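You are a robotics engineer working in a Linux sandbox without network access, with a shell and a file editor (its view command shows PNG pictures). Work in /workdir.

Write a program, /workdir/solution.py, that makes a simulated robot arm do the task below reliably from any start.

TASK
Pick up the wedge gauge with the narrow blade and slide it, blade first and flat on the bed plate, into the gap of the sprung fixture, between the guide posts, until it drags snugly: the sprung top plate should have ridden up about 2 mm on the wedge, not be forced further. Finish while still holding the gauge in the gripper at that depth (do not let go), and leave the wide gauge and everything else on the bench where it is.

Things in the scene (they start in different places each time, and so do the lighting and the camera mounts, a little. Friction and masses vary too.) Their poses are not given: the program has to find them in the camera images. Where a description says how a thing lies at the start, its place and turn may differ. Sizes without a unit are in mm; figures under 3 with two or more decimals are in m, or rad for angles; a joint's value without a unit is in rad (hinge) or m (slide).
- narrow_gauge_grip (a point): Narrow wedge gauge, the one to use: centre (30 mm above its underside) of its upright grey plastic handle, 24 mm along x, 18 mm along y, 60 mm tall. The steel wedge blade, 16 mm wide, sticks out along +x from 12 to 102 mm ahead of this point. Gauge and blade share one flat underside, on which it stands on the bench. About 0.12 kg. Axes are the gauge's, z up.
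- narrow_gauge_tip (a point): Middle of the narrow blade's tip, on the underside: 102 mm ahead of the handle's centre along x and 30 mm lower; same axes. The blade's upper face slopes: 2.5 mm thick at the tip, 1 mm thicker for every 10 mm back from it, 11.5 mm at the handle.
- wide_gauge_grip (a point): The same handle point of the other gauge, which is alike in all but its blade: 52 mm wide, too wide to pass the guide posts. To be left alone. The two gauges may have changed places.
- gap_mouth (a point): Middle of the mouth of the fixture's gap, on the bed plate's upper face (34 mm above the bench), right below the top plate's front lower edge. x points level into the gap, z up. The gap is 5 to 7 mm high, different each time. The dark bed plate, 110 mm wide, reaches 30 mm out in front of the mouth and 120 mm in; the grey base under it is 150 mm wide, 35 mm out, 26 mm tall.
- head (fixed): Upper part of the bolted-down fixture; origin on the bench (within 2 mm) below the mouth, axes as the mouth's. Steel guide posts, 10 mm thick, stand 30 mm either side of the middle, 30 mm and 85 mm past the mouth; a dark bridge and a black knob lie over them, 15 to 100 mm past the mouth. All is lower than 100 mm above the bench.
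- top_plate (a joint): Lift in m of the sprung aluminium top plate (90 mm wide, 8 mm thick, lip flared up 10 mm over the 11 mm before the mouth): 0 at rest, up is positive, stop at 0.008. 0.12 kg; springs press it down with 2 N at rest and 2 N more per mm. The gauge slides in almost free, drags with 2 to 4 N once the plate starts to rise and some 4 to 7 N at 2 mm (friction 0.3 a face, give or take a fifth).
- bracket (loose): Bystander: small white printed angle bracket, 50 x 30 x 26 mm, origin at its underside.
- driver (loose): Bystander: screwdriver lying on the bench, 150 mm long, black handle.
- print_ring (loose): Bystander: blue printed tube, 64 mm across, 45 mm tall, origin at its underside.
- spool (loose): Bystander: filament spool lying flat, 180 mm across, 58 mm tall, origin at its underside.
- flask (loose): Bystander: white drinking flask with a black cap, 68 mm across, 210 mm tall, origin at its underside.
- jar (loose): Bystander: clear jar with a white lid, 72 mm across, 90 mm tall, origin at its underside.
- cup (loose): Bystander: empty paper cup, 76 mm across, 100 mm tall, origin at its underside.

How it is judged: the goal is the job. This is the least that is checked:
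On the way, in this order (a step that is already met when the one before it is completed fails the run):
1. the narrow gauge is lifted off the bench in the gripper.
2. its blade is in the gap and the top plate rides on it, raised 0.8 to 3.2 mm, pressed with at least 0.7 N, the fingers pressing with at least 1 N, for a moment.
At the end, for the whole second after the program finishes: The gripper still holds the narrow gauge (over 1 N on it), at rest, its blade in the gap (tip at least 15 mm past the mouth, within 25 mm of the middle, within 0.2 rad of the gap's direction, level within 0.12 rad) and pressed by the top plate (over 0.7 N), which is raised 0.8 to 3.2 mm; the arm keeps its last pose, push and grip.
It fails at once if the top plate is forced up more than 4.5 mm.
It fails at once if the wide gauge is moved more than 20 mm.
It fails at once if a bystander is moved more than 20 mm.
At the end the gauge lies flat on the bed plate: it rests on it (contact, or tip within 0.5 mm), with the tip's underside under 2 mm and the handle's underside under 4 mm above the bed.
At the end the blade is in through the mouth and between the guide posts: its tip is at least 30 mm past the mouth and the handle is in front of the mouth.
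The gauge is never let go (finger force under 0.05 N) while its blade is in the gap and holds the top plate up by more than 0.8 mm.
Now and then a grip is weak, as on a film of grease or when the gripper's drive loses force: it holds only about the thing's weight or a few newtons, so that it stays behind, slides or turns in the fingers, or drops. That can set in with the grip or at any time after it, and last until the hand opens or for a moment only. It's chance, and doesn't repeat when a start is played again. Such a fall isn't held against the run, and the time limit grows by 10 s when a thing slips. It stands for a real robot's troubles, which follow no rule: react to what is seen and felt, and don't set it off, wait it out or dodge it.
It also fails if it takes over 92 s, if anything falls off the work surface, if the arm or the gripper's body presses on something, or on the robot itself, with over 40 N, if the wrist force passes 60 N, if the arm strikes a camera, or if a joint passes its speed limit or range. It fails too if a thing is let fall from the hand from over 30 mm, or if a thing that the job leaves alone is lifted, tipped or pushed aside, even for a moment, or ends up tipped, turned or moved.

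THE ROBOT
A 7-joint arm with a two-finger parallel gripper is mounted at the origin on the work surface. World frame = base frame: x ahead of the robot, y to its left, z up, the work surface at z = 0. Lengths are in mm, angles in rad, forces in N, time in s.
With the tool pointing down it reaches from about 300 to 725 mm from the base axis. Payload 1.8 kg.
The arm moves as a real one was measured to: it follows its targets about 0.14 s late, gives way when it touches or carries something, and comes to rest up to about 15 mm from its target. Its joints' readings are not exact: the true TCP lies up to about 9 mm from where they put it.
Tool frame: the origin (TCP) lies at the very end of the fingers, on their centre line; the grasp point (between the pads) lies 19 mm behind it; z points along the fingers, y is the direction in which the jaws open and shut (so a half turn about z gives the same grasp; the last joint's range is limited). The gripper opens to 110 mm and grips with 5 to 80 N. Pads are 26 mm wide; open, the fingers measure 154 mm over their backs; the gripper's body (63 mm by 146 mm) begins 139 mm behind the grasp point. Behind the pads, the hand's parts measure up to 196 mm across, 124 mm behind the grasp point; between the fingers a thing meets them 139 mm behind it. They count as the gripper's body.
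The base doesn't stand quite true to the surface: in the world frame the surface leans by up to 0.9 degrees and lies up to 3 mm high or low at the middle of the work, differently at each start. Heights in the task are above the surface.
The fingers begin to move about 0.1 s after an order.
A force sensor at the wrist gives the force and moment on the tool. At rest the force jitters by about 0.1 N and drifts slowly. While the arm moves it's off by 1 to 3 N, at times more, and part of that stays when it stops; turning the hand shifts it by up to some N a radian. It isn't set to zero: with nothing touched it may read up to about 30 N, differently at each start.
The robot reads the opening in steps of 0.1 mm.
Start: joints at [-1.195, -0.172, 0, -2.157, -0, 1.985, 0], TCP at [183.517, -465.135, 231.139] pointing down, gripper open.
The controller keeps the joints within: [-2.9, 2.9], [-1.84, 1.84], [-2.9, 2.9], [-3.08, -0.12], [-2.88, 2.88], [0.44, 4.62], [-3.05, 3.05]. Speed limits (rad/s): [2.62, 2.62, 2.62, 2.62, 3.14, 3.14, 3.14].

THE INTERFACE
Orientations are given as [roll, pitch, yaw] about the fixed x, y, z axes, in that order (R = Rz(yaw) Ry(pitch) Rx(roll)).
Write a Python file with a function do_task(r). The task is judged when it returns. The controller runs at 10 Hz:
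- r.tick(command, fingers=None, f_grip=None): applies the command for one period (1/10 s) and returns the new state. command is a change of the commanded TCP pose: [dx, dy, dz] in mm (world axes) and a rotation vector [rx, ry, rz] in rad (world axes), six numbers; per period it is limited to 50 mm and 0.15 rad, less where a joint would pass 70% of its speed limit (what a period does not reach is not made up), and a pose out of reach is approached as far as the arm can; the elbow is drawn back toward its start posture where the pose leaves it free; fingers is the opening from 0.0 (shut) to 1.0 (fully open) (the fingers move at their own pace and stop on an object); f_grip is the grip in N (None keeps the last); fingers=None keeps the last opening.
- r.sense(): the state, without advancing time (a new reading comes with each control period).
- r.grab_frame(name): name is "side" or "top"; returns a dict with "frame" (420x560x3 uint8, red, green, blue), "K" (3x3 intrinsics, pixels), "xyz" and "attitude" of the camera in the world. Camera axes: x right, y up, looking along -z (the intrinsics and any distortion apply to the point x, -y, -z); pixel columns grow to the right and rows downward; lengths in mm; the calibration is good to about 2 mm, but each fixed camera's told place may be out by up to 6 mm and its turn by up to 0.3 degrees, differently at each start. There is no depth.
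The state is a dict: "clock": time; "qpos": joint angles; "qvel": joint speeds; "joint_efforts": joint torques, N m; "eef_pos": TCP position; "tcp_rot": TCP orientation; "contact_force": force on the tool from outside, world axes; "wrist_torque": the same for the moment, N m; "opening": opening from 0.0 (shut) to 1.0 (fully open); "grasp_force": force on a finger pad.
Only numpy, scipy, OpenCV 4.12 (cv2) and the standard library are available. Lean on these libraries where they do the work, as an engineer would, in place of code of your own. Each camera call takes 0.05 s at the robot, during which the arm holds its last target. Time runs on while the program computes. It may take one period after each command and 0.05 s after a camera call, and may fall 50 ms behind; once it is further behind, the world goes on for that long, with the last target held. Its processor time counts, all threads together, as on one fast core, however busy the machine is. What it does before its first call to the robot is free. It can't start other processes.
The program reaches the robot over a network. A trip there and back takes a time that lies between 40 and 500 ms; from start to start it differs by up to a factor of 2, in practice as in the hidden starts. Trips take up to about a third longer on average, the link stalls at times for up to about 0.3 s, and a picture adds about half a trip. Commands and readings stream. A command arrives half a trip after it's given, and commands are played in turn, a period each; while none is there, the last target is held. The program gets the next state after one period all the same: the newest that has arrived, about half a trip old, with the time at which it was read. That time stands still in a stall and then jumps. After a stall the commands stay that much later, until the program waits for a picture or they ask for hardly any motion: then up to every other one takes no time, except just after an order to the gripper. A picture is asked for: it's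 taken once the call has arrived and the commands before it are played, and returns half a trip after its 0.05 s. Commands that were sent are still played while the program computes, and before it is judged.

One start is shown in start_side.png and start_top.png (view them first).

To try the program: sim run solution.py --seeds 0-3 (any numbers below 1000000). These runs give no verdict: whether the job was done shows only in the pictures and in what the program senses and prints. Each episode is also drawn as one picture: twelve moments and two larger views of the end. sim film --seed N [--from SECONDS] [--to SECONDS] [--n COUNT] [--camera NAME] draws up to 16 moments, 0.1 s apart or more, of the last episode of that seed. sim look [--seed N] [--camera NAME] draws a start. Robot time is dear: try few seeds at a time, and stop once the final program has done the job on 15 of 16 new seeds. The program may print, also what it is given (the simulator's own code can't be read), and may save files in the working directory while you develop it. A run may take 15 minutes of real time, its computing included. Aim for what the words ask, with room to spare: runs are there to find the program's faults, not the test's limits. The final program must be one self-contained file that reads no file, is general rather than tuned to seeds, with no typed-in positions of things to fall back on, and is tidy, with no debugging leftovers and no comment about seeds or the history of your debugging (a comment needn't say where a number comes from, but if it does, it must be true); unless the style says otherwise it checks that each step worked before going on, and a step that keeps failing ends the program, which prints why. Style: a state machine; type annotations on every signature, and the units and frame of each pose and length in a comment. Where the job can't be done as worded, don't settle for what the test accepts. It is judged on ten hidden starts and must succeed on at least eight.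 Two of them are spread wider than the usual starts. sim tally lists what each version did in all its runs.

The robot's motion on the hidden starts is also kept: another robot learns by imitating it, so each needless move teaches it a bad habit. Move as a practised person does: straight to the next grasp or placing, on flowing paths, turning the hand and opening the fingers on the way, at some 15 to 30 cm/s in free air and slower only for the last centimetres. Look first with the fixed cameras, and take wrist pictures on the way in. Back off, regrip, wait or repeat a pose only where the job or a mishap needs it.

View /workdir/start_side.png

View /workdir/start_top.png

```bash
cd /workdir; ls -la; sim --help; sim run --help; sim look --help; sim film --help; python -V; nproc; python -c "import matplotlib"
```

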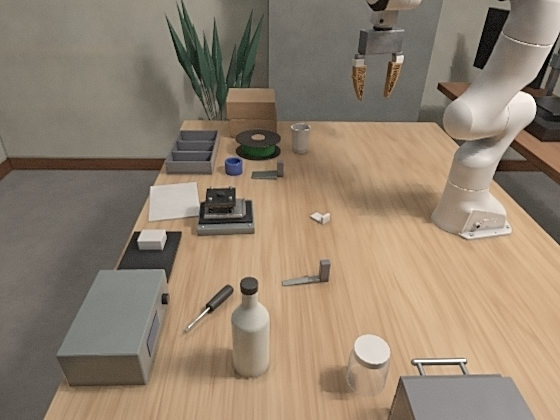

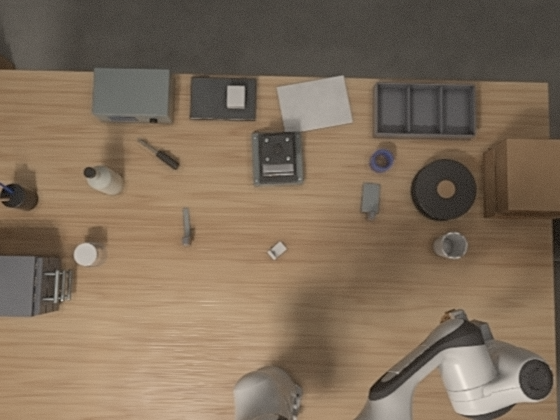

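```text
total 644
drwxr-xr-x  3 agent agent   4096 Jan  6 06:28 .
drwxr-xr-x 23 root  root    4096 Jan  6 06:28 ..
drwxr-xr-x  2 agent agent   4096 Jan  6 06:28 pics
-rw-r--r--  1 agent agent 322785 Jan  1  1970 start_side.png
-rw-r--r--  1 agent agent 322243 Jan  1  1970 start_top.png
usage: sim [-h] {run,look,film,tally} ...

positional arguments:
  {run,look,film,tally}

options:
  -h, --help            show this help message and exit
usage: sim run [-h] [--seeds SEEDS] [--film] program

positional arguments:
  program

options:
  -h, --help     show this help message and exit
  --seeds SEEDS
  --film
usage: sim look [-h] [--seed SEED] [--camera CAMERA]

options:
  -h, --help       show this help message and exit
  --seed SEED
  --camera CAMERA
usage: sim film [-h] [--seed SEED] [--from START] [--to STOP] [--n N]
                [--camera CAMERA]

options:
  -h, --help       show this help message and exit
  --seed SEED
  --from START
  --to STOP
  --n N
  --camera CAMERA
Python 3.13.15
4
Traceback (most recent call last):
  File "<string>", line 1, in <module>
    import matplotlib
ModuleNotFoundError: No module named 'matplotlib'
```

```bash
cd /workdir; mkdir -p dev data; cat > dev/cap.py <<'E'
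import numpy as np, pickle, time, os
def do_task(r):
    s=r.sense(); print(s)
    d={'s':s}
    for n in ('top','side'):
        d[n]=[r.grab_frame(n) for _ in range(3)]
        print(n,{k:v for k,v in d[n][0].items() if k!='frame'}, r.sense()['clock'])
    i=len(os.listdir('/workdir/data'))
    pickle.dump(d,open('/workdir/data/cap_%d.pkl'%time.time_ns(),'wb'))
E
sim run dev/cap.py --seeds 0-1; ls data pics; sim look --seed 2; sim tally
```

```text
seed 0: ran (6.4 s)
  peaks (forces smoothed over 0.04 s; joint_speed as a share of its limit): {'wrist_N': 0.08, 'joint_speed': 0.0}
  printed:
    {'clock': 0.0, 'qpos': array([-1.19500434e+00, -1.72432545e-01,  2.36985993e-05, -2.15720801e+00,
           -1.68713886e-07,  1.98513758e+00,  8.28716953e-06]), 'qvel': array([-0.00369342, -0.0017425 , -0.00304833, -0.00024928,  0.00160203,
            0.00597414,  0.00102971]), 'joint_efforts': array([-7.82395498e-02, -2.67156643e+01, -2.37468321e-01,  2.51381823e+01,
            7.22467792e-01,  2.65673879e+00, -2.19318200e-02]), 'eef_pos': array([ 183.49023596, -465.04145833,  231.26589753]), 'tcp_rot': array([ 3.14158844e+00, -3.62112452e-04, -1.19498921e+00]), 'contact_force': array([ 2.40748389,  4.57538373, -7.66046312]), 'wrist_torque': array([ 0.14467882, -0.01108772,  0.0374851 ]), 'grasp_force': 0.0, 'opening': 1.0004343891402716}
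    top {'K': array([[522.08367847,   0.        , 282.00500119],
           [  0.        , 522.08367847, 213.40928174],
           [  0.        ,   0.        ,   1.        ]]), 'xyz': array([ 360.7887895 ,  -26.28931312, 1549.35521992]), 'attitude': array([ 0.12035481,  0.00728791, -1.57813327])} 2.275
    side {'K': array([[401.91876213,   0.        , 281.21212065],
           [  0.        , 401.91876213, 212.86075293],
           [  0.        ,   0.        ,   1.        ]]), 'xyz': array([583.74558915, 962.80367908, 646.25133899]), 'attitude': array([ 1.02582464, -0.01851999,  3.11179029])} 4.8583
seed 1: ran (6.38 s)
  peaks (forces smoothed over 0.04 s; joint_speed as a share of its limit): {'wrist_N': 0.07, 'joint_speed': 0.0}
  printed:
    {'clock': 0.0, 'qpos': array([-1.19499898e+00, -1.72430180e-01,  1.31193939e-05, -2.15721428e+00,
            1.38028713e-06,  1.98515049e+00, -2.17648486e-06]), 'qvel': array([-0.00319817, -0.00018558,  0.00377698,  0.00347506,  0.00227173,
            0.00289825,  0.00149345]), 'joint_efforts': array([ 3.21396689e-01, -2.68305749e+01,  2.30546082e-01,  2.51149894e+01,
            7.49916821e-01,  2.64562405e+00, -2.22355363e-02]), 'eef_pos': array([ 183.48903824, -465.04362869,  231.26289014]), 'tcp_rot': array([ 3.14159167e+00, -3.66393245e-04, -1.19498444e+00]), 'contact_force': array([ 0.66703927, -4.39877974, -1.9763505 ]), 'wrist_torque': array([ 0.01187087, -0.0066052 ,  0.00675615]), 'grasp_force': 0.0, 'opening': 1.0004343891402716}
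    top {'K': array([[522.08367847,   0.        , 282.00500119],
           [  0.        , 522.08367847, 213.40928174],
           [  0.        ,   0.        ,   1.        ]]), 'xyz': array([ 3.62374540e+02, -1.49090625e+00,  1.56994071e+03]), 'attitude': array([ 0.11498768,  0.00326242, -1.59088507])} 2.1917
    side {'K': array([[401.91876213,   0.        , 281.21212065],
           [  0.        , 401.91876213, 212.86075293],
           [  0.        ,   0.        ,   1.        ]]), 'xyz': array([591.21057391, 983.02834627, 648.29880725]), 'attitude': array([1.02722974, 0.00648642, 3.08547434])} 4.7917
2 run
data:
cap_1799216911357257304.pkl
cap_1799216911429406315.pkl

pics:
picture: /workdir/pics/look_1.png
version 1, dev/cap.py: 2 runs, on seeds 0-1; peak wrist force 0 N, highest fall 0 mm, largest shift of a thing to be left alone 0 mm
The program as it stands hasn't run.
```

View /workdir/pics/look_1.png

```bash
cd /workdir; ls pics; cat > dev/v.py <<'E'
import pickle,glob,cv2,numpy as np
d=pickle.load(open(sorted(glob.glob('data/cap*'))[0],'rb'))
print(d['top'][0].keys())
t=d['top'][0]['frame'][...,::-1]; s=d['side'][0]['frame'][...,::-1]
print(np.std(d['top'][0]['frame'].astype(float)-d['top'][1]['frame'])/1.41)
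cv2.imwrite('pics/a.png',np.vstack([cv2.resize(t[110:280,150:410],None,fx=5,fy=5,interpolation=cv2.INTER_CUBIC),cv2.resize(s[140:310,150:410],None,fx=5,fy=5,interpolation=cv2.INTER_CUBIC)]))
print(cv2.imread('pics/look_1.png').shape)
E
python dev/v.py
```

View /workdir/pics/a.png

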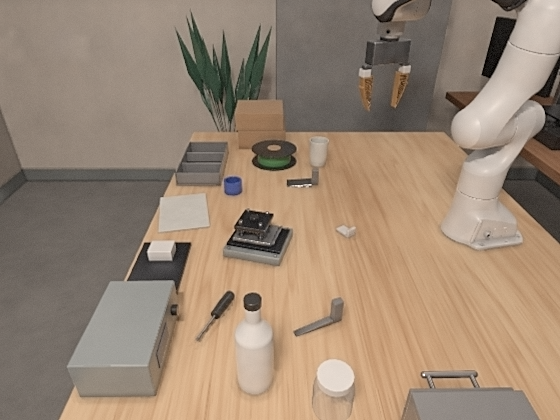

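```text
look_1.png
dict_keys(['frame', 'K', 'xyz', 'attitude'])
2.5159590407388936
(420, 560, 3)
```

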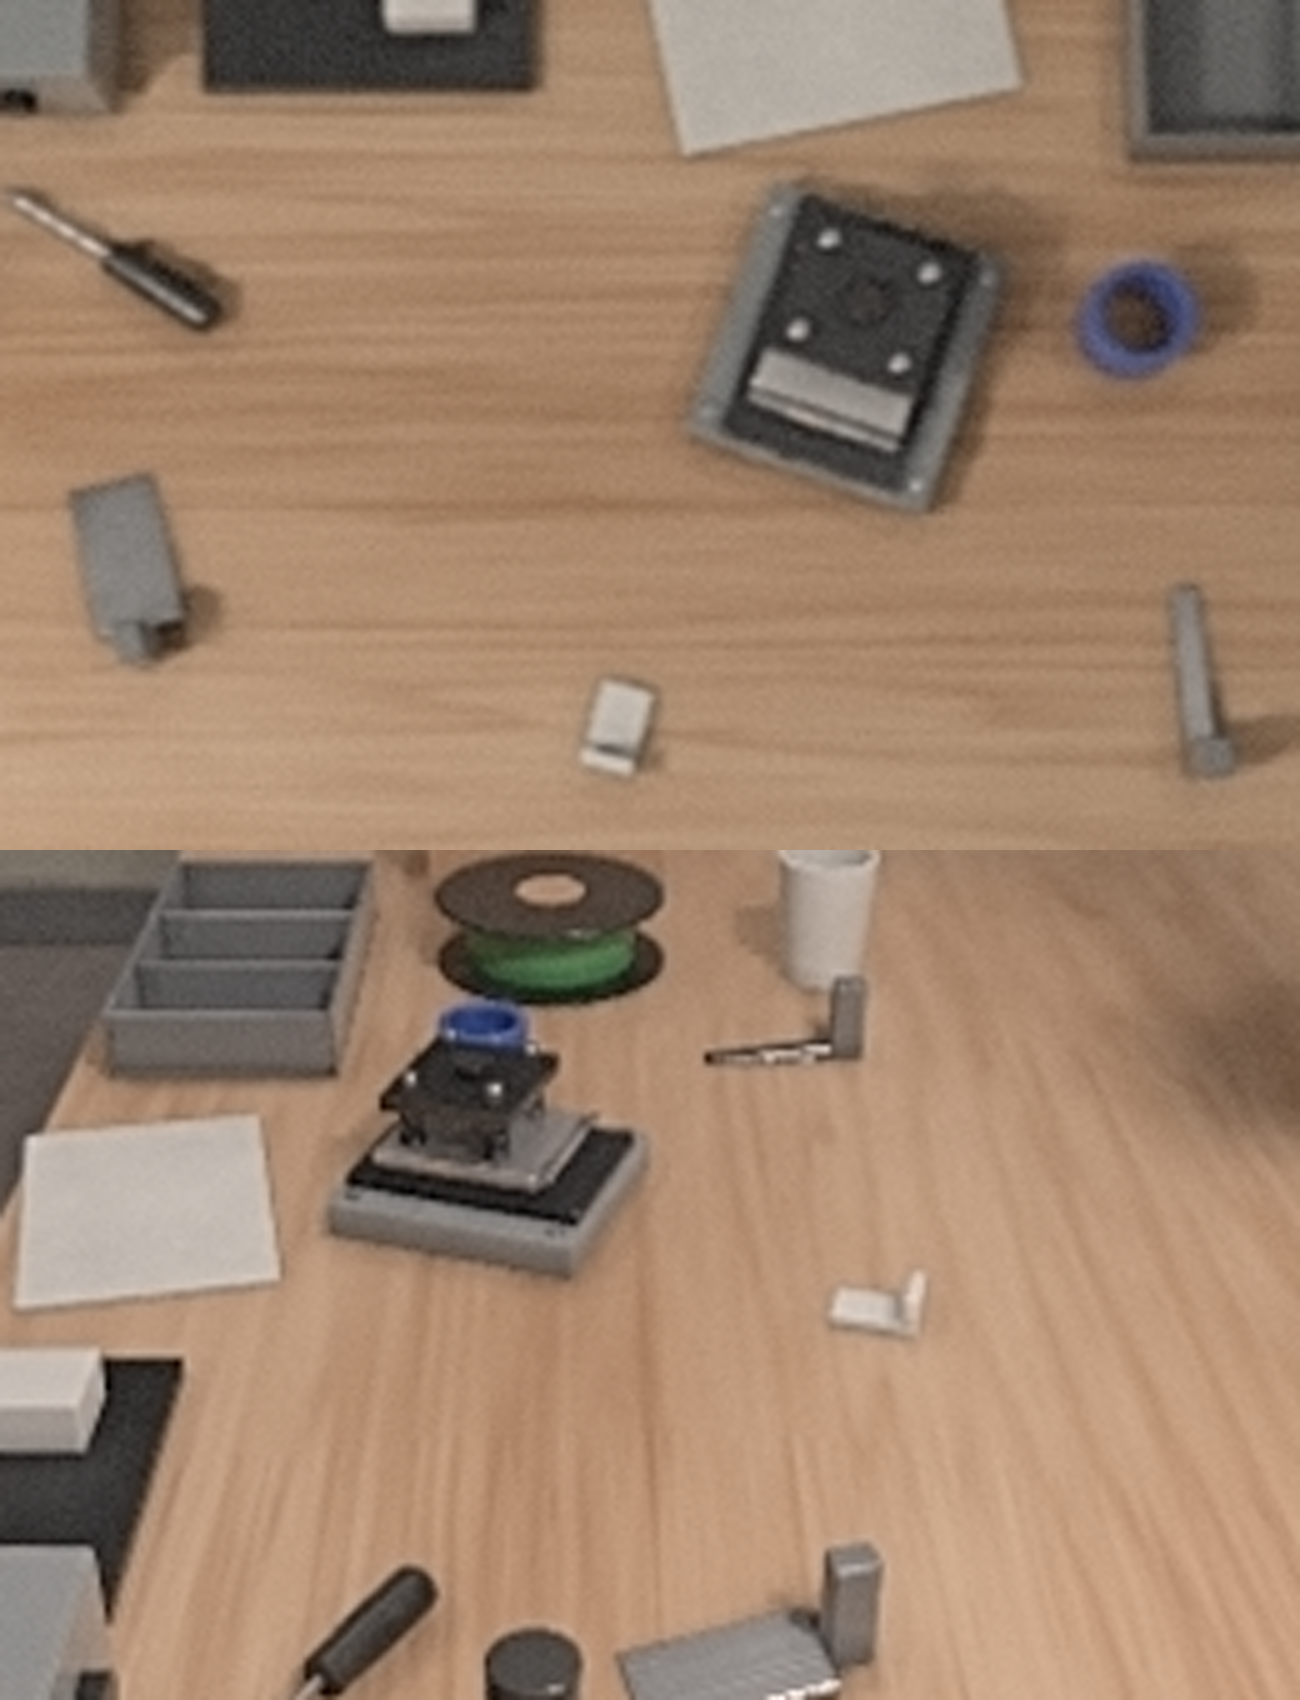

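```bash
cd /workdir; mkdir -p looks; for s in $(seq 0 23); do for c in top side; do p=$(sim look --seed $s --camera $c | awk '{print $2}'); mv $p looks/${c}_$s.png; done; done
python - <<'E'
import cv2,numpy as np
for c,sl in (('top',np.s_[60:320,50:500]),('side',np.s_[110:370,60:510])):
    im=[cv2.imread(f'looks/{c}_{s}.png')[sl] for s in range(24)]
    cv2.imwrite(f'pics/m_{c}.png',np.vstack([np.hstack(im[i:i+4]) for i in range(0,24,4)]))
E
```

View /workdir/pics/m_top.png

View /workdir/pics/m_side.png

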